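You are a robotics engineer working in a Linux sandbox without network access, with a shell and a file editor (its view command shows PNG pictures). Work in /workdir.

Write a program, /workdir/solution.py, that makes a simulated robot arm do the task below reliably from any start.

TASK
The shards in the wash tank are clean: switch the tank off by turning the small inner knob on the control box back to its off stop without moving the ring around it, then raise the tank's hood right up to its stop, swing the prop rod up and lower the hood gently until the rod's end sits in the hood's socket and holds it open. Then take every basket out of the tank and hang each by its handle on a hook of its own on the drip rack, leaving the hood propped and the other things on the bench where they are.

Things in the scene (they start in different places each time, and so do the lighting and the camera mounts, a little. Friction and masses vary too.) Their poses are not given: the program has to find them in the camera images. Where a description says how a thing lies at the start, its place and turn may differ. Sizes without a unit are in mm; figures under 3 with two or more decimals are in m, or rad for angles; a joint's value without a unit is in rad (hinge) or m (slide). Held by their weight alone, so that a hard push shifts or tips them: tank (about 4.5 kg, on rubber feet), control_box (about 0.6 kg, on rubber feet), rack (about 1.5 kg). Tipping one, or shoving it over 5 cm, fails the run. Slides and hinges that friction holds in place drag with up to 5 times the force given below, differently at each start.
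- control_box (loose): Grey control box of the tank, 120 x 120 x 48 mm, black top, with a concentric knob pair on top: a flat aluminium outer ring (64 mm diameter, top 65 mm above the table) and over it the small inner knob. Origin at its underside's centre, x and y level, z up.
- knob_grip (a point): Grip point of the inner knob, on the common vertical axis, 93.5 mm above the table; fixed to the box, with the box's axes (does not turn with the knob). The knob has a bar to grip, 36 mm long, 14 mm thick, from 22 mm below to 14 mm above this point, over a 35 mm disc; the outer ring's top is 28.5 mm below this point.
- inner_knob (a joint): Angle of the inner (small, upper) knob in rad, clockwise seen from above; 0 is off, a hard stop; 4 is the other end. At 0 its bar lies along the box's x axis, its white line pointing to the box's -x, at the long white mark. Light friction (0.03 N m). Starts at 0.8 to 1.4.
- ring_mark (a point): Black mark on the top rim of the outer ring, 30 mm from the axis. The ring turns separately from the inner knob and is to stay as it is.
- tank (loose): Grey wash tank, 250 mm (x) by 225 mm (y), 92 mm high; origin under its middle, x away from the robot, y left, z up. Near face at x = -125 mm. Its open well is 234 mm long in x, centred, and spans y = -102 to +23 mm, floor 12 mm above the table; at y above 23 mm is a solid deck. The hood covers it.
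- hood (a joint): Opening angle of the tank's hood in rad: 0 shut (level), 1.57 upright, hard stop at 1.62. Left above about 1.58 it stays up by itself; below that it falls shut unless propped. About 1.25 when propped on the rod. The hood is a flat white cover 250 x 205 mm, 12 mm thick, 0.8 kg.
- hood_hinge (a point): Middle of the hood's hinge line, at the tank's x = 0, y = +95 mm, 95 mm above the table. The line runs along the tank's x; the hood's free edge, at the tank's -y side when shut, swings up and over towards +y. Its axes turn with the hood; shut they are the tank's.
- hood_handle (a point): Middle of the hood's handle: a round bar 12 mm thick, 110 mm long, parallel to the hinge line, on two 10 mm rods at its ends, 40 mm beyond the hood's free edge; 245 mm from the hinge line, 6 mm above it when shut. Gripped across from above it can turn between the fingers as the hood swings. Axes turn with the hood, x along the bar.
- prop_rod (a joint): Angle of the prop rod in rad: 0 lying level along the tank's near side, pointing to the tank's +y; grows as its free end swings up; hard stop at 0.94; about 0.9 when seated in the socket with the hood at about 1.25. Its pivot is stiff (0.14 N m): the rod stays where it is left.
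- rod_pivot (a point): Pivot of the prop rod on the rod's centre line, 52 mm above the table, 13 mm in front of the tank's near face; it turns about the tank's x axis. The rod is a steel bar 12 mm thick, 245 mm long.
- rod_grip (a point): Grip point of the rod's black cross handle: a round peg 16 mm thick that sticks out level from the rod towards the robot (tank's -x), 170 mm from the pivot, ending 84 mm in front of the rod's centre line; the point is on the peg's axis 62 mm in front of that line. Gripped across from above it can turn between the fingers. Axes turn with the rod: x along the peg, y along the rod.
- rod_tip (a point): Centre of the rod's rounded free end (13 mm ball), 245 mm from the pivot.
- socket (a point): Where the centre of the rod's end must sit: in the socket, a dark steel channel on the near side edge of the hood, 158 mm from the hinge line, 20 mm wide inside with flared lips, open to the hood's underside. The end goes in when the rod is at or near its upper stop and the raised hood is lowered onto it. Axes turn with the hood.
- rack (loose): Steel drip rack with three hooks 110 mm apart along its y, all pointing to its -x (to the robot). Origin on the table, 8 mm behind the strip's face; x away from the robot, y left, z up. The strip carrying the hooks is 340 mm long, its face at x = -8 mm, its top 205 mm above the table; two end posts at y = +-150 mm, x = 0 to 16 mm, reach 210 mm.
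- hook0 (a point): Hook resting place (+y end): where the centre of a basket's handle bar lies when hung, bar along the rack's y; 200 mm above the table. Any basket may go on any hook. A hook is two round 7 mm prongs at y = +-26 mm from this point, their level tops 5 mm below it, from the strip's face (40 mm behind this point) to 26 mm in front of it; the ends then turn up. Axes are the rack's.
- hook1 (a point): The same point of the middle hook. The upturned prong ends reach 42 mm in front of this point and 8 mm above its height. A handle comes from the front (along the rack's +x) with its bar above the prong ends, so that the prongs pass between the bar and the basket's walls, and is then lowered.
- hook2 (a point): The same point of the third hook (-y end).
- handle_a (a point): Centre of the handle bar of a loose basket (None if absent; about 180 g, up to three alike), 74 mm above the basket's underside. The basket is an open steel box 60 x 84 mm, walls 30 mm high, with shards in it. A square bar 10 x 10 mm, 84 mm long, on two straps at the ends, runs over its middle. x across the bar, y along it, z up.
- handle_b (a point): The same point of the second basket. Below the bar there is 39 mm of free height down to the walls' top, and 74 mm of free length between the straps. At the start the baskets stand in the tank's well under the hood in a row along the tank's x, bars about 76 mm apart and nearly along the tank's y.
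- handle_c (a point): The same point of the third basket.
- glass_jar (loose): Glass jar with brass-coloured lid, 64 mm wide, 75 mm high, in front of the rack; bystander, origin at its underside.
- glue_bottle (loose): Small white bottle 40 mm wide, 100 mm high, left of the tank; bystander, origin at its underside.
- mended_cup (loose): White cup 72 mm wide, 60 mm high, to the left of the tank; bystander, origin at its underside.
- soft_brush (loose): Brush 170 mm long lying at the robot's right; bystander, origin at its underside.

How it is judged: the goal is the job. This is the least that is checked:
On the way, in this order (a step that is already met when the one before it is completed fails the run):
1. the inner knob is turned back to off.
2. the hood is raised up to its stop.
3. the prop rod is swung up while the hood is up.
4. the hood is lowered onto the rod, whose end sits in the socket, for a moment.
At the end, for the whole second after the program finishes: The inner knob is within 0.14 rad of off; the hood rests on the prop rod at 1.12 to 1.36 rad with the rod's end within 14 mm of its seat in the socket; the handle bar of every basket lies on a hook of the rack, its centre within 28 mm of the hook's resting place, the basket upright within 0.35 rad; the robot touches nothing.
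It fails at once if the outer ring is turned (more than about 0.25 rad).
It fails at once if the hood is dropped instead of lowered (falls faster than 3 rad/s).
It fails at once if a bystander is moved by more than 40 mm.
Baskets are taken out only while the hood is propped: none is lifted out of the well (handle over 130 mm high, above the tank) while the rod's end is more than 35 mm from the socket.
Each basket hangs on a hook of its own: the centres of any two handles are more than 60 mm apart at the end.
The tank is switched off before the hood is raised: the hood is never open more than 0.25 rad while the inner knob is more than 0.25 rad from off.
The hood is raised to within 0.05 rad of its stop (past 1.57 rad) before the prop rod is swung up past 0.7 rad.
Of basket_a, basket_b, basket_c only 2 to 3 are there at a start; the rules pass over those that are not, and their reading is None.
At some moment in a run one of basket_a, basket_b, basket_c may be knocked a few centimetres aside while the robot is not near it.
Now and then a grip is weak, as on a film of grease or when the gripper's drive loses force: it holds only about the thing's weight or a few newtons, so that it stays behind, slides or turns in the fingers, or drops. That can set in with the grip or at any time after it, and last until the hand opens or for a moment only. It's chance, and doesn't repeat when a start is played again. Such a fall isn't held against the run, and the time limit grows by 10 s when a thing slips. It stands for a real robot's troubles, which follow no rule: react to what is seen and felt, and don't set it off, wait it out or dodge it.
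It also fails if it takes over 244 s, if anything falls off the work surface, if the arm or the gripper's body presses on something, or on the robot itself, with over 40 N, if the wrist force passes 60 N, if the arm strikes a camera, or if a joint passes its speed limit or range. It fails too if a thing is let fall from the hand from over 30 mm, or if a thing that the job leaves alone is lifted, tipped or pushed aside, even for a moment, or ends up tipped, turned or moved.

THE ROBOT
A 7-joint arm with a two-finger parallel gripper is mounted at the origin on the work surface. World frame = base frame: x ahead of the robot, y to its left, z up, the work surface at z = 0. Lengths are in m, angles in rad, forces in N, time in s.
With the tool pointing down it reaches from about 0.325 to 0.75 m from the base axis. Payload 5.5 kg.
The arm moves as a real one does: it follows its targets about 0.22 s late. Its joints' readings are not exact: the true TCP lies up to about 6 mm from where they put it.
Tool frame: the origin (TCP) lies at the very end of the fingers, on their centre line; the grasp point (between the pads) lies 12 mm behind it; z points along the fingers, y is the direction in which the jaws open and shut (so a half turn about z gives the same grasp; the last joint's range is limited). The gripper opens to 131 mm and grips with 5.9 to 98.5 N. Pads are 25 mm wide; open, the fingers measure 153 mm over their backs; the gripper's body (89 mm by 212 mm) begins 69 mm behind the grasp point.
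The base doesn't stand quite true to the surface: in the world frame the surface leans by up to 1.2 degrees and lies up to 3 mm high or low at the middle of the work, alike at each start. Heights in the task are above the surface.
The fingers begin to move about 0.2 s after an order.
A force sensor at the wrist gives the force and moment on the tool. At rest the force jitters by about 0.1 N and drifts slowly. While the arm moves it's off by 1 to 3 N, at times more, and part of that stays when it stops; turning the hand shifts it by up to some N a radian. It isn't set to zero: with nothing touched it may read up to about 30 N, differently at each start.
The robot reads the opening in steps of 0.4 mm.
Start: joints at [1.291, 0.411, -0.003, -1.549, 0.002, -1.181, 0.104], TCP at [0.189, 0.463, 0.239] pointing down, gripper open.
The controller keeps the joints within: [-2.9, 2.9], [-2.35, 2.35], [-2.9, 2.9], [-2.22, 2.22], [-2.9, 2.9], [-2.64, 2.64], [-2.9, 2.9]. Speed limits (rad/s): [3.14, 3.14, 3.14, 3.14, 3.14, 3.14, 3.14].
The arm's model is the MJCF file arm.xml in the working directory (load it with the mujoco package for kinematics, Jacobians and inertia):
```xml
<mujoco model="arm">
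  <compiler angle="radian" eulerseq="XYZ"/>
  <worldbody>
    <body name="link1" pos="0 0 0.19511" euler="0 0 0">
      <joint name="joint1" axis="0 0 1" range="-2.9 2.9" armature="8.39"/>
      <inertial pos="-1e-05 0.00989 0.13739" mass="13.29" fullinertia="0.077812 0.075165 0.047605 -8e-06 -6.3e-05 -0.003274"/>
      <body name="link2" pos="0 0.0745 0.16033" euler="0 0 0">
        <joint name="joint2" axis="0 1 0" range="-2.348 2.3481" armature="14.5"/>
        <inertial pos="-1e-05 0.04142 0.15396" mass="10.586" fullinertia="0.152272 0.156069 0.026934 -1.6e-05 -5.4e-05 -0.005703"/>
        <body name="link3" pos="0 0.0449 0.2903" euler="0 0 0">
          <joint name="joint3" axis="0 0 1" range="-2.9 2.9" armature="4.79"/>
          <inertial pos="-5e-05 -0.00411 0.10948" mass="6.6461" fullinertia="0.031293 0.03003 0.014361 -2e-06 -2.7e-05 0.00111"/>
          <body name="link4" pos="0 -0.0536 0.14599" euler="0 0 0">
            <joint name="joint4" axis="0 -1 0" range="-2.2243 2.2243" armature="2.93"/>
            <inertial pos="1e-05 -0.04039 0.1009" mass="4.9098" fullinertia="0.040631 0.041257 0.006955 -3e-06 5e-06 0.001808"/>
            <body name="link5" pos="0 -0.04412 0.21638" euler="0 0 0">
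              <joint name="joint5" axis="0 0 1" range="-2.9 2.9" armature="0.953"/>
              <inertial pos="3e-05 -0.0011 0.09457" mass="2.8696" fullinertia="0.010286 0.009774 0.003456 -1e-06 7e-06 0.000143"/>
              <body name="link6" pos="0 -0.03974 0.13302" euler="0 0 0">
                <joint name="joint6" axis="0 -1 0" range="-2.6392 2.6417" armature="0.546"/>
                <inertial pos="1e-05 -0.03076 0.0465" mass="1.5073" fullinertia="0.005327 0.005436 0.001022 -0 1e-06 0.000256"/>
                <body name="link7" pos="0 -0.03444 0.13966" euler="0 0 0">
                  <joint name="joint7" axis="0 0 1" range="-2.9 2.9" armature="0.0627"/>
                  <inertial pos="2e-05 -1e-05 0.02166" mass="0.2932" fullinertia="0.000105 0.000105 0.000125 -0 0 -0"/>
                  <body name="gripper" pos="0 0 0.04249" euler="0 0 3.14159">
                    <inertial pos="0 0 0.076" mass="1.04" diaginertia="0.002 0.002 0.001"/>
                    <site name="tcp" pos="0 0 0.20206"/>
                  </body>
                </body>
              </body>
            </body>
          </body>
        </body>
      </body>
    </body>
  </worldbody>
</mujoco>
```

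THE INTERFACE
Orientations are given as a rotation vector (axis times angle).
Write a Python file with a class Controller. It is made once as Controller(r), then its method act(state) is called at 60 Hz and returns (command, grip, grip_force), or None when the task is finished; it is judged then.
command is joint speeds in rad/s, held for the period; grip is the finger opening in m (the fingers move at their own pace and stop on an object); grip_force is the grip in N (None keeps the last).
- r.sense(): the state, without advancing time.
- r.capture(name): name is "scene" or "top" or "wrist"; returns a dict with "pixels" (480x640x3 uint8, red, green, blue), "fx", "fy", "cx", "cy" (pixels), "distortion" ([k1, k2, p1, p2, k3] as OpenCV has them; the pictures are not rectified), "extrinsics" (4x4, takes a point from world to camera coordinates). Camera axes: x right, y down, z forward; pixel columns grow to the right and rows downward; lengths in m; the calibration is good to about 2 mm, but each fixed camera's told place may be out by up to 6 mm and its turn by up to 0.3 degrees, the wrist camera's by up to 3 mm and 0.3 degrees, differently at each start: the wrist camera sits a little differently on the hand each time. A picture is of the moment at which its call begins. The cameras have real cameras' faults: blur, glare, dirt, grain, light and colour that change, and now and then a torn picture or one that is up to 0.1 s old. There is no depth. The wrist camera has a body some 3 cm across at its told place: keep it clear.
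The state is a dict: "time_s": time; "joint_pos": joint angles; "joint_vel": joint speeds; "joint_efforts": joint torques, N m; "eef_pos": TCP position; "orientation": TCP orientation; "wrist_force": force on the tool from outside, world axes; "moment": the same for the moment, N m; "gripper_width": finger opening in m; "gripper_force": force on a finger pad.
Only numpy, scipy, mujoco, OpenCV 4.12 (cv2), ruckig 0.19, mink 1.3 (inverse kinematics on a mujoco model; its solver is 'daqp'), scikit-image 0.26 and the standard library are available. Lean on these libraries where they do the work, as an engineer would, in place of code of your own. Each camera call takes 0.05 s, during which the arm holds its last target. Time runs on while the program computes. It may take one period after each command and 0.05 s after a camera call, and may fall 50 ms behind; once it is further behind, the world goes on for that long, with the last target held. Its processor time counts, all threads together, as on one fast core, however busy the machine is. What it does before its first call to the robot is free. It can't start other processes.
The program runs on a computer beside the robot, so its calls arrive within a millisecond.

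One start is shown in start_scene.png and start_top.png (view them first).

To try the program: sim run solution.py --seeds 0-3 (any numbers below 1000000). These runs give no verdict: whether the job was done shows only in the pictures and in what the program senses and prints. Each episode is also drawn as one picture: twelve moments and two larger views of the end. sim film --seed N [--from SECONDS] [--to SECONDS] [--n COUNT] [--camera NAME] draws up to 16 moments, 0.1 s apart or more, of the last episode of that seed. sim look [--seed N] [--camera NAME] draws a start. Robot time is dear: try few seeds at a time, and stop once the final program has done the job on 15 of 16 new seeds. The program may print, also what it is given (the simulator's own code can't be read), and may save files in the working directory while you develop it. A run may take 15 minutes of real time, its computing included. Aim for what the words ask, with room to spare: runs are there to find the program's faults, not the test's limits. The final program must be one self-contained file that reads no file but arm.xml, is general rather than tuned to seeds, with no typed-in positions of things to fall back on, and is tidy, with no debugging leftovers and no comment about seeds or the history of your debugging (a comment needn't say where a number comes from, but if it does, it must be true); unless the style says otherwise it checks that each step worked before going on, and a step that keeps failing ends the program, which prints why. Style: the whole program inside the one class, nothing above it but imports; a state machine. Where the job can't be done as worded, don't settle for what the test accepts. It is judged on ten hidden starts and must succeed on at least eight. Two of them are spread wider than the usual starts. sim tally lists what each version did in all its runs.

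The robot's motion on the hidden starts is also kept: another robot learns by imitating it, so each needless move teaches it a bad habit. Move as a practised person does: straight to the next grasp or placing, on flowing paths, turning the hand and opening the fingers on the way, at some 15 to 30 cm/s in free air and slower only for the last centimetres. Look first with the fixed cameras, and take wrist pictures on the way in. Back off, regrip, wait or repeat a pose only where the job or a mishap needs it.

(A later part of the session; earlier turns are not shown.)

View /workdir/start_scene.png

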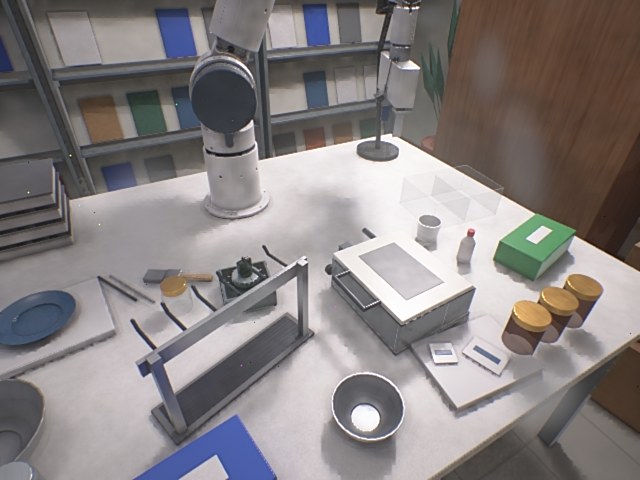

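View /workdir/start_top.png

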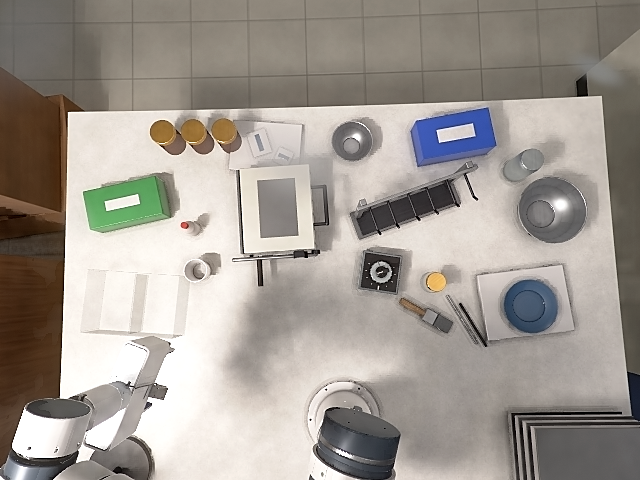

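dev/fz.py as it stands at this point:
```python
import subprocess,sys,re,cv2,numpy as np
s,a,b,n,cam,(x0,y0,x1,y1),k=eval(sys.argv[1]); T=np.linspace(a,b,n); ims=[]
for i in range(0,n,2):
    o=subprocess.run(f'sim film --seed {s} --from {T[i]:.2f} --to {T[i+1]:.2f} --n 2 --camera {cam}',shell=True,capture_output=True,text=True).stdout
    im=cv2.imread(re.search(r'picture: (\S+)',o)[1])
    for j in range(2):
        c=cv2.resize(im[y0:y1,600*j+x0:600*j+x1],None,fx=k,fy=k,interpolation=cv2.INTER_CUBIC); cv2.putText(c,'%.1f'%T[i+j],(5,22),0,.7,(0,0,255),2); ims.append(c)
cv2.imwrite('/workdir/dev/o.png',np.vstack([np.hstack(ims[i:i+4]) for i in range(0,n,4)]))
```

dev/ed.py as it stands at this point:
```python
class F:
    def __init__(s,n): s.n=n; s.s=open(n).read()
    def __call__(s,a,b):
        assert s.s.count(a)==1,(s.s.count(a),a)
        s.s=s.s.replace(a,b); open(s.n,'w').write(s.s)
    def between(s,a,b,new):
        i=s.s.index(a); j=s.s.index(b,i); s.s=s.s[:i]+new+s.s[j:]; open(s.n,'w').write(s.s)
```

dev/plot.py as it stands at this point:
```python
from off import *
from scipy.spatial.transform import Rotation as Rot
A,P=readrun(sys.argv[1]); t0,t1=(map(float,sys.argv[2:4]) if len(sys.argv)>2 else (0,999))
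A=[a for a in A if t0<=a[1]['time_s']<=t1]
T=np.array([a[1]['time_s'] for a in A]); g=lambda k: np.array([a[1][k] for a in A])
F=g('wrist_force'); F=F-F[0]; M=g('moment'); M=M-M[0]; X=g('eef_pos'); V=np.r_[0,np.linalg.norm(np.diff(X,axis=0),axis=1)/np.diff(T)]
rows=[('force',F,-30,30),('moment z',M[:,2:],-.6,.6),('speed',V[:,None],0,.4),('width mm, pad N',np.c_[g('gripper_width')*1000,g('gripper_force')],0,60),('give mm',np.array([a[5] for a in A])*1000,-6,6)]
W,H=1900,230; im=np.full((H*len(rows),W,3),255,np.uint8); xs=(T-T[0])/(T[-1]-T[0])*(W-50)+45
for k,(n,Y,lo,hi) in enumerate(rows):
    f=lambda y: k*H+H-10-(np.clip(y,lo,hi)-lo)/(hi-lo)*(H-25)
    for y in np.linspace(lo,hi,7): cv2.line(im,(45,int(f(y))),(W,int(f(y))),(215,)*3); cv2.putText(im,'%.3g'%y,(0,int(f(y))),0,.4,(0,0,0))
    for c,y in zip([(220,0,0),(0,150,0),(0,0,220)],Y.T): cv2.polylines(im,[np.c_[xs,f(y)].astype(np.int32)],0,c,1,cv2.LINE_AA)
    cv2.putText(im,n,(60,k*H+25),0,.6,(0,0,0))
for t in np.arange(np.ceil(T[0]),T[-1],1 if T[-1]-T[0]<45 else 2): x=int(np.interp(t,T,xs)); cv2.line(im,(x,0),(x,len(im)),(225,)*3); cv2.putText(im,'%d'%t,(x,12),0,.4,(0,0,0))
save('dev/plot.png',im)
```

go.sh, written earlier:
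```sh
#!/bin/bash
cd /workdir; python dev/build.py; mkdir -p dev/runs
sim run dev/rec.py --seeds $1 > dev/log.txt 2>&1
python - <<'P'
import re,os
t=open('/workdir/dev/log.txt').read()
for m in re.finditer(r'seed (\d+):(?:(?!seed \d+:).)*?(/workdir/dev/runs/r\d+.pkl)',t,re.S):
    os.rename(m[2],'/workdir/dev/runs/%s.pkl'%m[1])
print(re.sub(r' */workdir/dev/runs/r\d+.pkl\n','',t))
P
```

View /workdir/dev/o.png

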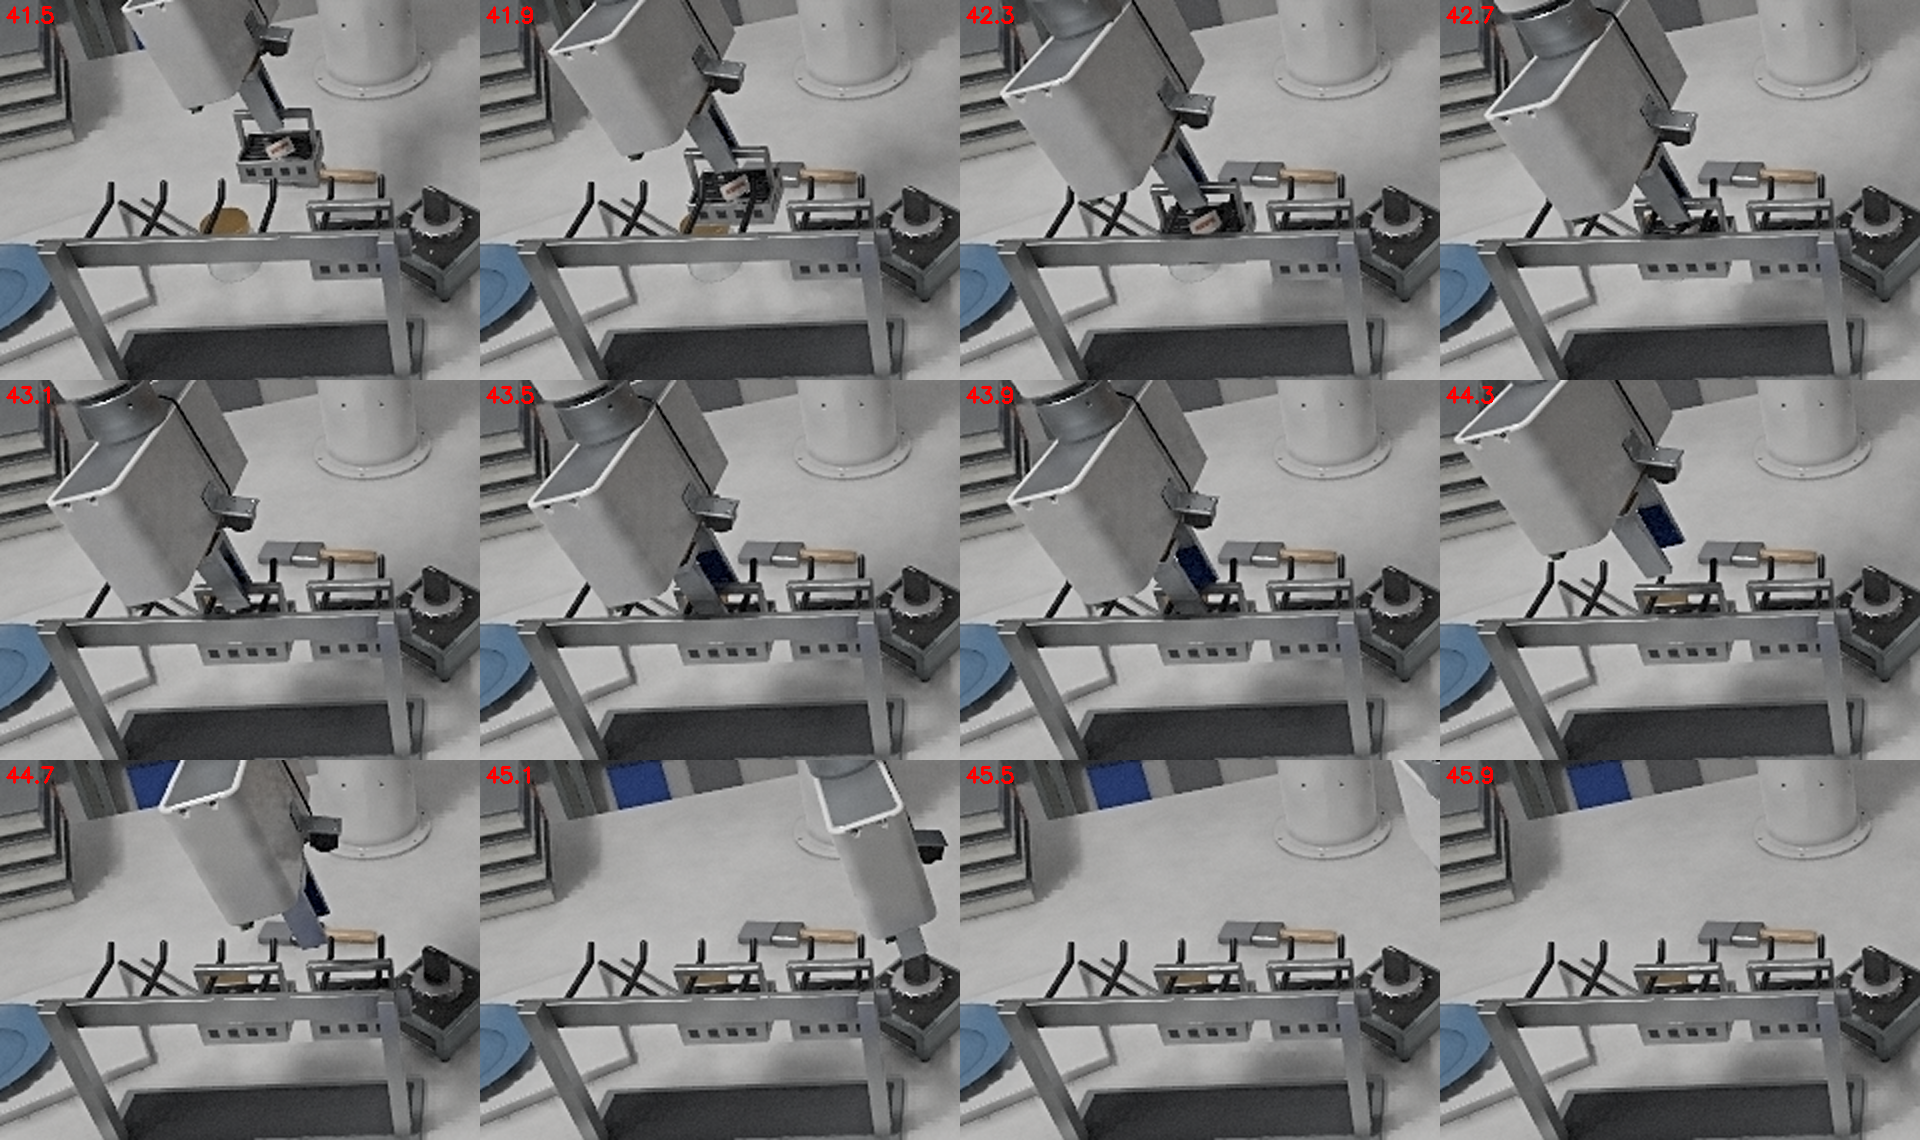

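```bash
cd /workdir; python dev/fz.py "315,52.6,57.0,12,'scene',(20,160,260,350),2"
```

View /workdir/dev/o.png

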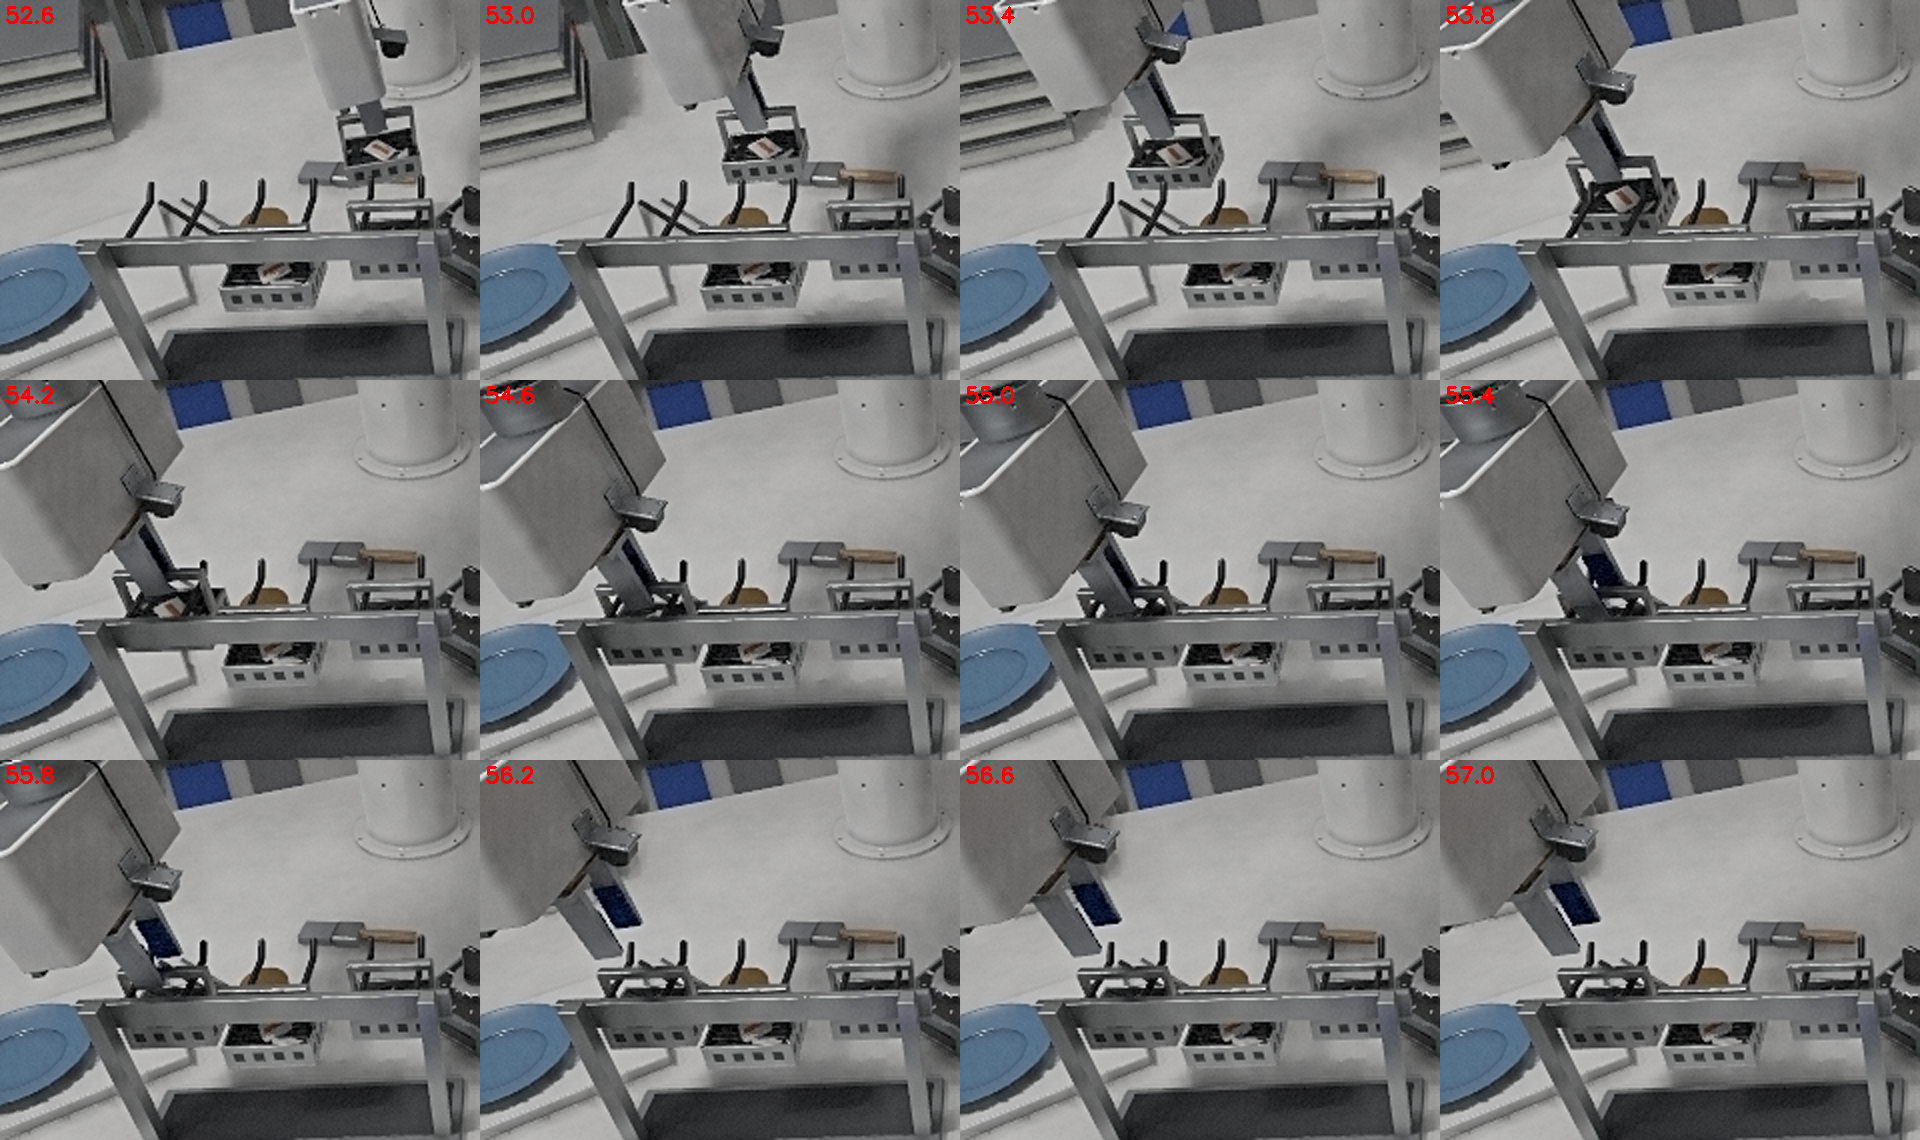

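```bash
cd /workdir; python dev/fz.py "315,46.0,52.6,12,'scene',(60,220,260,340),2.4"; cp dev/o.png dev/o2.png; python dev/fz.py "315,46,64.5,4,'top',(340,130,490,260),3.2"; python -c "
import cv2,numpy as np
a=cv2.imread('dev/o2.png');b=cv2.imread('dev/o.png');w=min(a.shape[1],b.shape[1]);cv2.imwrite('dev/o.png',np.vstack([a[:,:w],b[:,:w]]))"
```

View /workdir/dev/o.png

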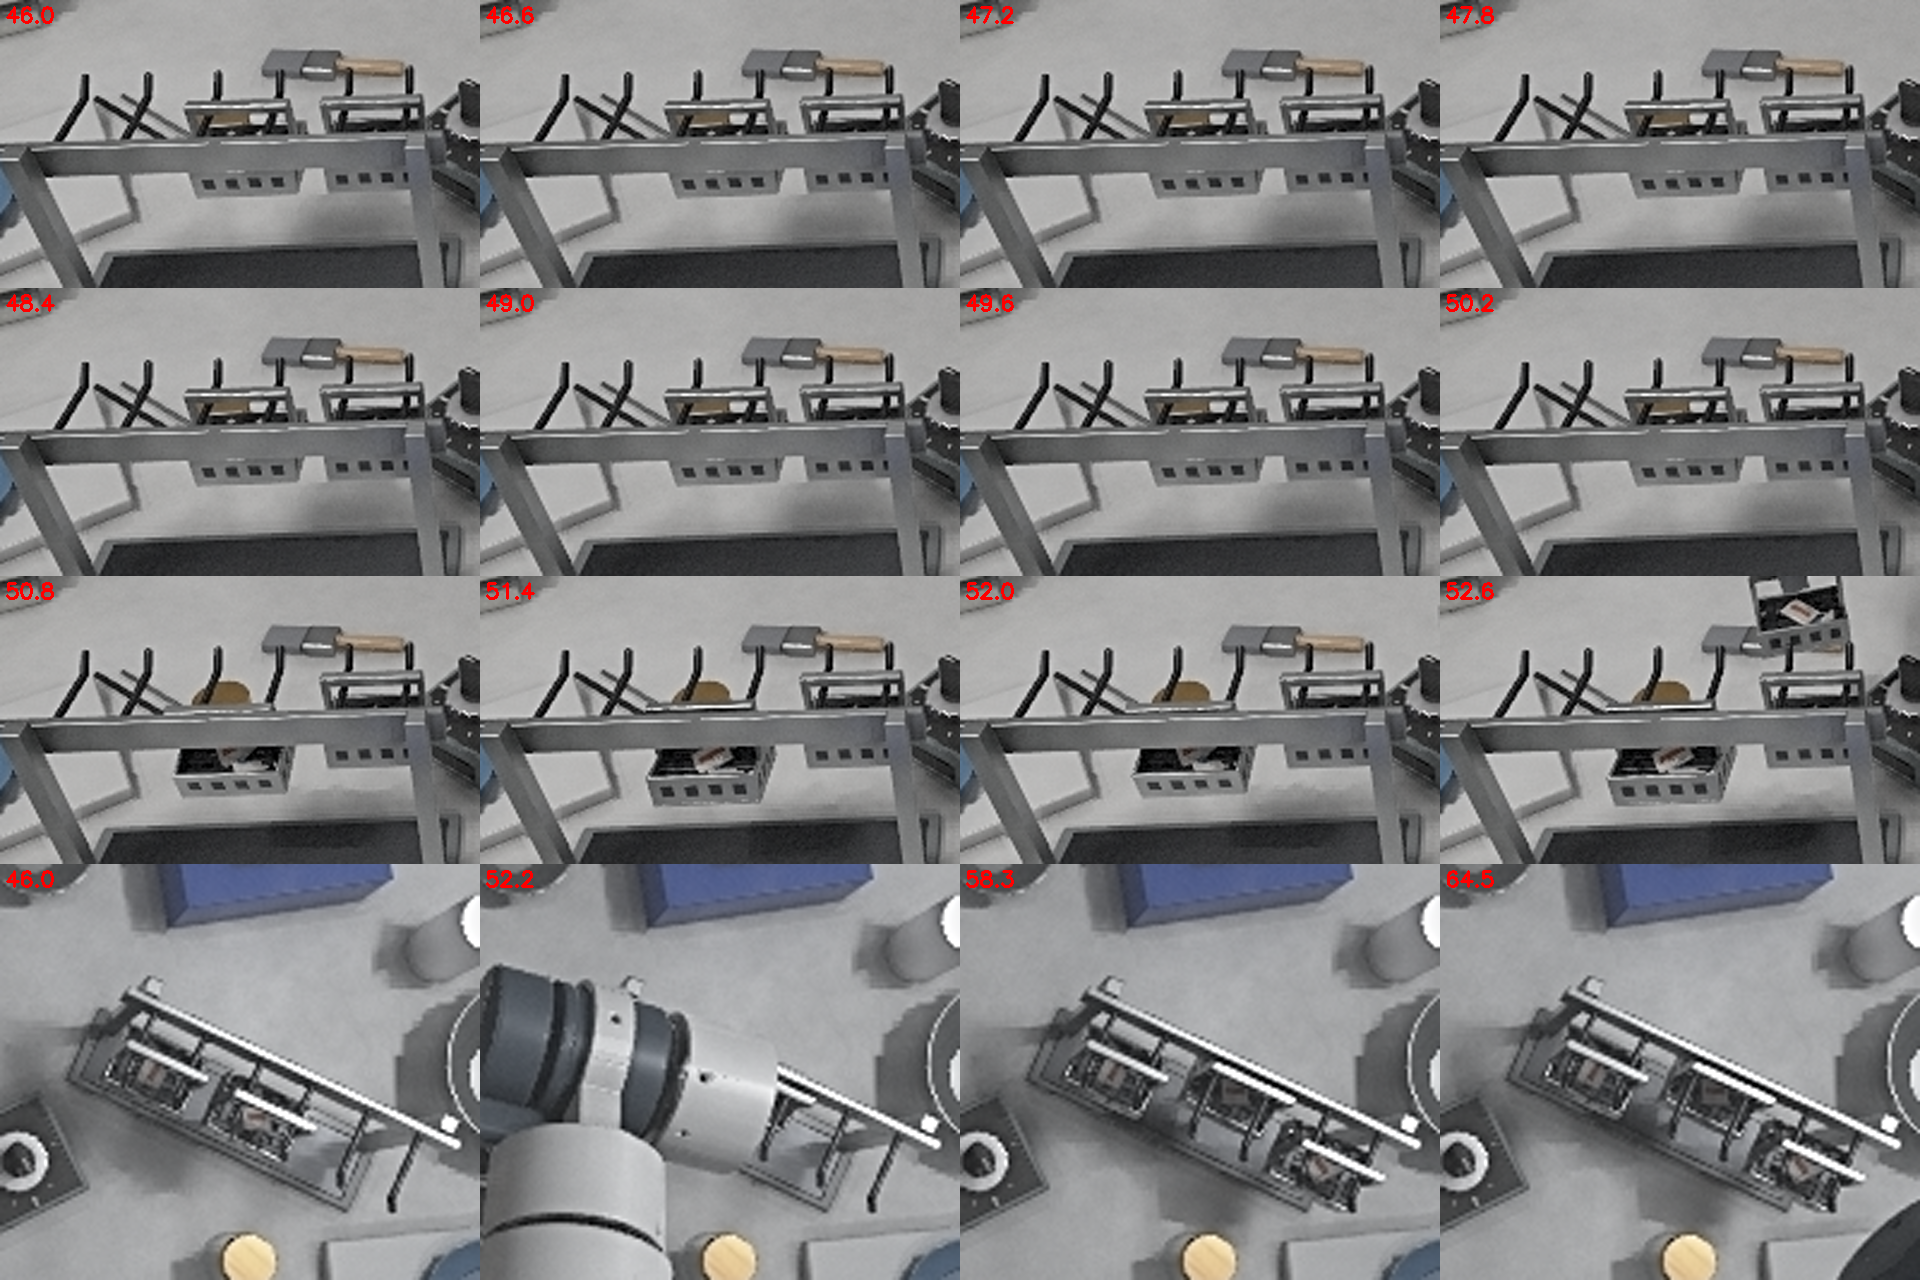

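```bash
cd /workdir; for a in "312,34.3,35.2" "314,44.0,44.9" "315,28.1,29.0" "315,47.3,48.2"; do python dev/fz.py "$a,4,'wrist',(100,100,500,400),1.1"; cp dev/o.png dev/o_$(echo $a | tr -d ',.').png; done; python -c "
import cv2,numpy as np,glob
cv2.imwrite('dev/o.png',np.vstack([cv2.imread(f) for f in sorted(glob.glob('dev/o_3*.png'))]))"; rm dev/o_3*.png; sim tally | tail -12
```

View /workdir/dev/o.png

```text
version 3, dev/explore.py: 1 runs, on seeds 3; peak wrist force 2 N, highest fall 0 mm, largest shift of a thing to be left alone 0 mm
version 4, dev/explore2.py: 2 runs, on seeds 1,20; peak wrist force 2 N, highest fall 0 mm, largest shift of a thing to be left alone 0 mm
version 5, dev/explore3.py: 1 runs, on seeds 11; peak wrist force 4 N, highest fall 0 mm, largest shift of a thing to be left alone 0 mm
version 6, dev/rec.py: 1 runs, on seeds 11; peak wrist force 28 N, highest fall 0 mm, largest shift of a thing to be left alone 1 mm
version 7, dev/rec.py: 1 runs, on seeds 11; peak wrist force 25 N, highest fall 0 mm, largest shift of a thing to be left alone 1 mm
version 8, dev/rec.py: 4 runs, on seeds 0-3; peak wrist force 22 N, highest fall 0 mm, largest shift of a thing to be left alone 3 mm
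version 9, dev/rec.py: 8 runs, on seeds 2-3,12,15,18,20,22; peak wrist force 34 N, highest fall 0 mm, largest shift of a thing to be left alone 7 mm
version 10, dev/rec.py: 7 runs, on seeds 3,8,12,100-103; peak wrist force 32 N, highest fall 159 mm, largest shift of a thing to be left alone 7 mm
version 11, dev/rec.py: 4 runs, on seeds 18,209,234,246; peak wrist force 25 N, highest fall 0 mm, largest shift of a thing to be left alone 2 mm
version 12, dev/rec.py: 5 runs, on seeds 104,309,311; peak wrist force 31 N, highest fall 0 mm, largest shift of a thing to be left alone 3 mm
version 13, solution.py: 12 runs, on seeds 300-311; peak wrist force 24 N, highest fall 0 mm, largest shift of a thing to be left alone 4 mm
version 14, solution.py as it stands: 4 runs, on seeds 312-315; peak wrist force 31 N, highest fall 0 mm, largest shift of a thing to be left alone 5 mm
```

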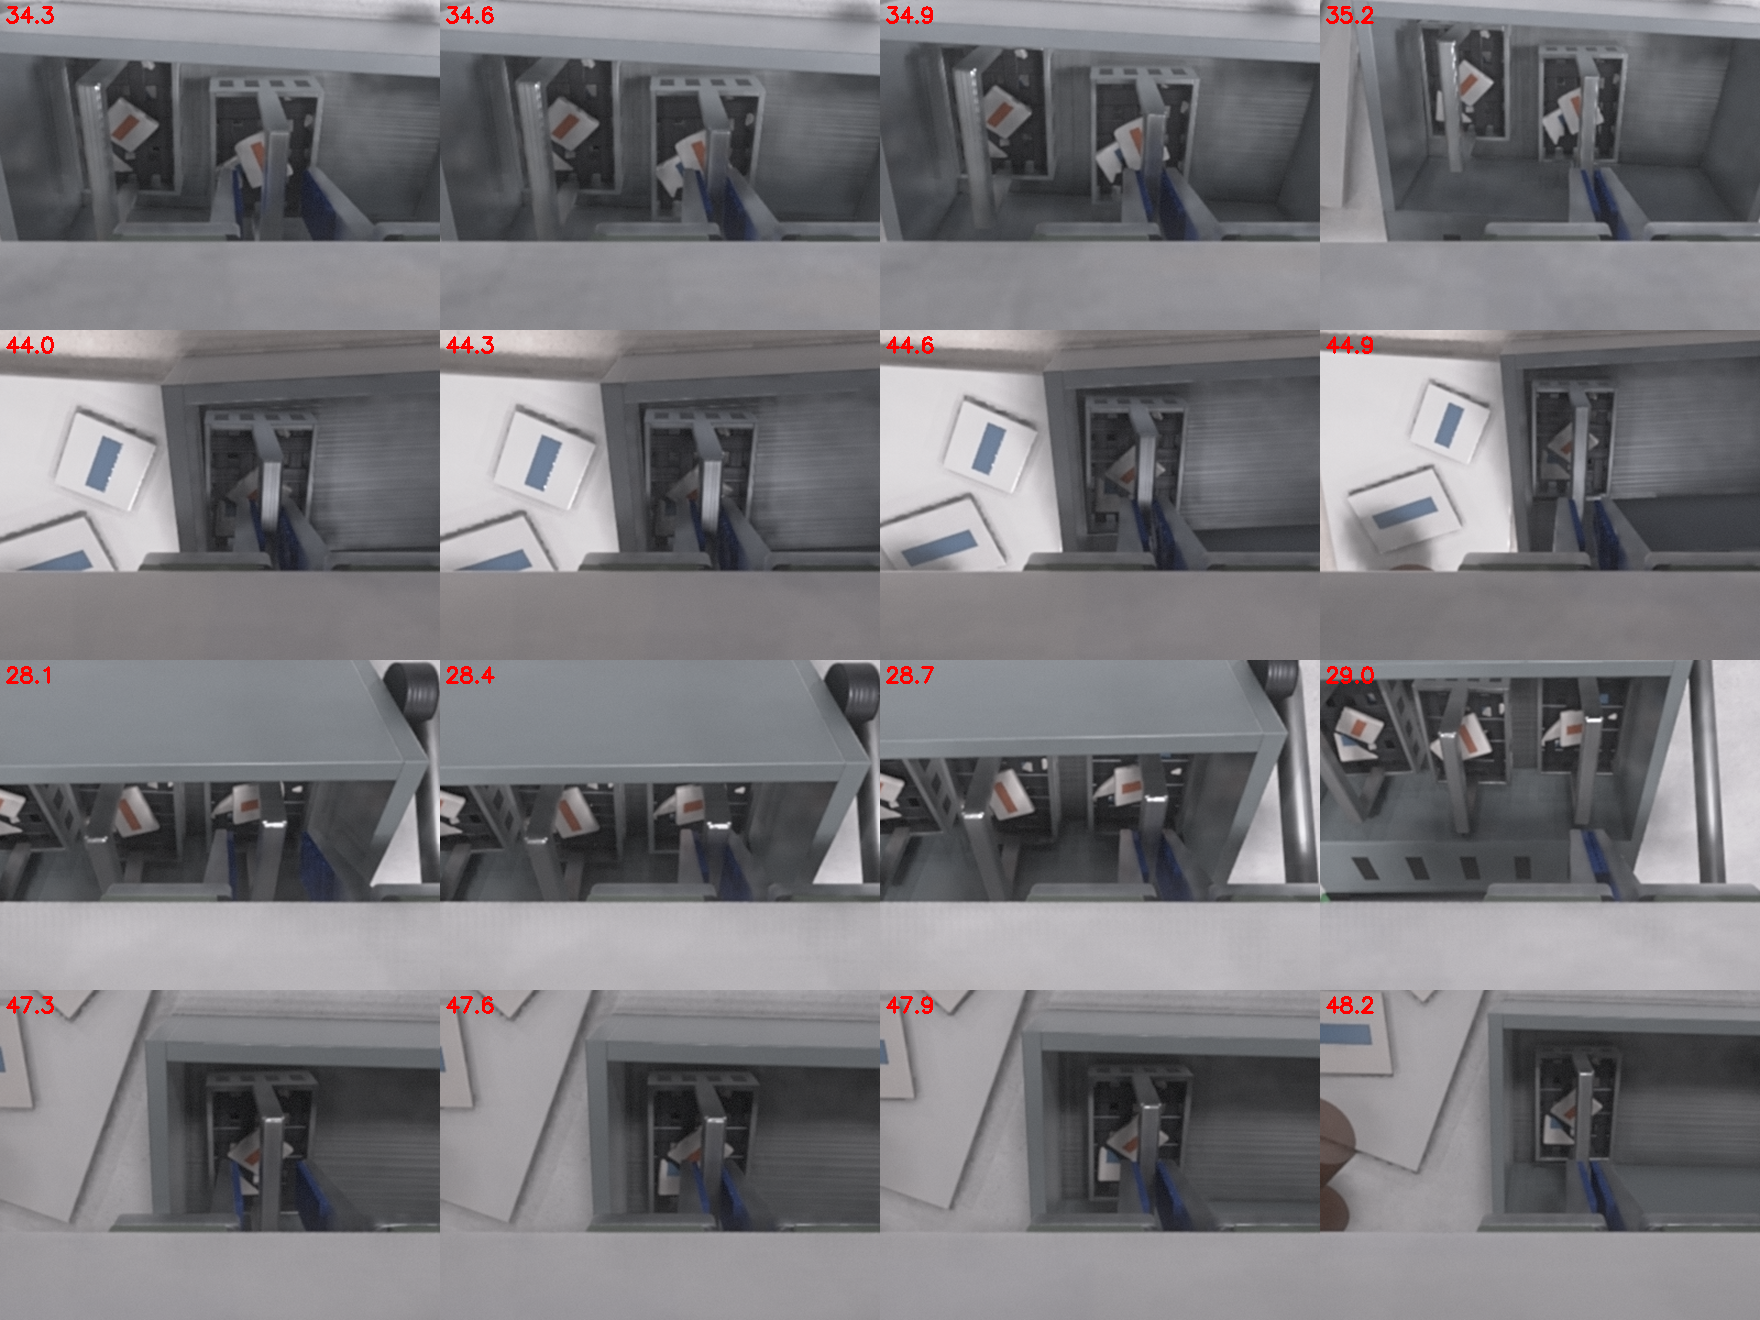

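```bash
cd /workdir/dev && python - <<'E'
from ed import F
f=F('rec.py')
f('''    def act(s,st):
''','''    def act(s,st):
        if st['time_s']<FAULT.get('delay',0): return np.zeros(7),.131,None
''')
E
echo "{'delay':7}" > fault.txt; ./go.sh 315;  python plot.py 315 10 33
```

View /workdir/dev/plot.png

```text
seed 315: ran (67.09 s, 2.04 s of it while the program computed)
  peaks (forces smoothed over 0.04 s; joint_speed as a share of its limit): {'wrist_N': 30.61, 'joint_speed': 0.37}
  printed:
    [ 0.    -0.     0.107 -1.14  -0.3   -0.   ]
    [7.0 switch off] knob stop 0.045 0.0 0.8 [-0.001 -0.001  0.05 ]
    [ 0.001 -0.15   0.093  0.     0.    -0.1  ]
    [15.1 raise hood] hood stop 1.621
    [21.0 raise rod] rod stop 0.899 1.623
    [26.3 prop hood] prop stop
    [31.5 find] propped 1.236 0.914
    (0.80 -0.004 -0.028 -0.06) (0.79 -0.076 -0.036 0.00) (0.60 0.068 -0.036 0.12) next 0.00
    [-0.    -0.004 -0.002 -1.571  0.     0.6  ]
    [31.5 pick] [35.2 hang] hang (0, 3.141592653589793) stop [-0.047  0.109  0.201 -3.141  0.001  0.002] [ 0.    -0.007  0.001  0.     0.     0.596]
    hangs 0 0.74
    [39.2 find] propped 1.235 0.914
    (0.91 0.072 -0.038 0.00) (0.77 -0.004 -0.028 -0.06) next 0.10
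    [-0.    -0.002 -0.003 -1.571  0.     0.25 ]
    [39.3 pick] [42.9 hang] hang (1, 3.141592653589793) stop [-0.047 -0.001  0.2    3.141  0.002  0.001] [ 0.    -0.003  0.002  0.     0.     0.247]
    hangs 1 0.89
    [47.6 find] propped 1.235 0.914
    (0.86 0.072 -0.038 0.00) next 0.11
    [-0.    -0.001 -0.003 -1.571  0.     0.15 ]
    [47.7 pick] [51.7 hang] hang (2, 3.141592653589793) stop [-0.048 -0.111  0.2    3.139  0.002  0.001] [-0.    -0.001  0.001  0.     0.     0.156]
    hangs 2 0.76
    [56.9 find] propped 1.235 0.914
    next 0.11
    [57.0 check] next 0.11
    hangs 0 0.7
    hangs 1 0.22
    hangs 1 0.22
    hangs 1 0.22
    58.2 s, check: a basket is not on its hook
    [57.9 find] propped 1.235 0.914
    next 0.12
    58.3 s, find: a basket that fell is not seen standing upright
    [58.2 step aside] [60.5 find] propped 1.234 0.915
    next 0.11
    60.7 s, find: a basket that fell is not seen standing upright
    [60.6 step aside] [63.2 find] propped 1.235 0.913
    next 0.11
    63.4 s, find: a basket that fell is not seen standing upright
    [63.2 step aside] [65.2 find] propped 1.235 0.914
    next 0.11
    65.3 s, find: a basket that fell is not seen standing upright
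    [65.2 give up] Stopped: the job is not done.
seed 315 drawn, picture: /workdir/pics/film_123_315.png
1 run
```

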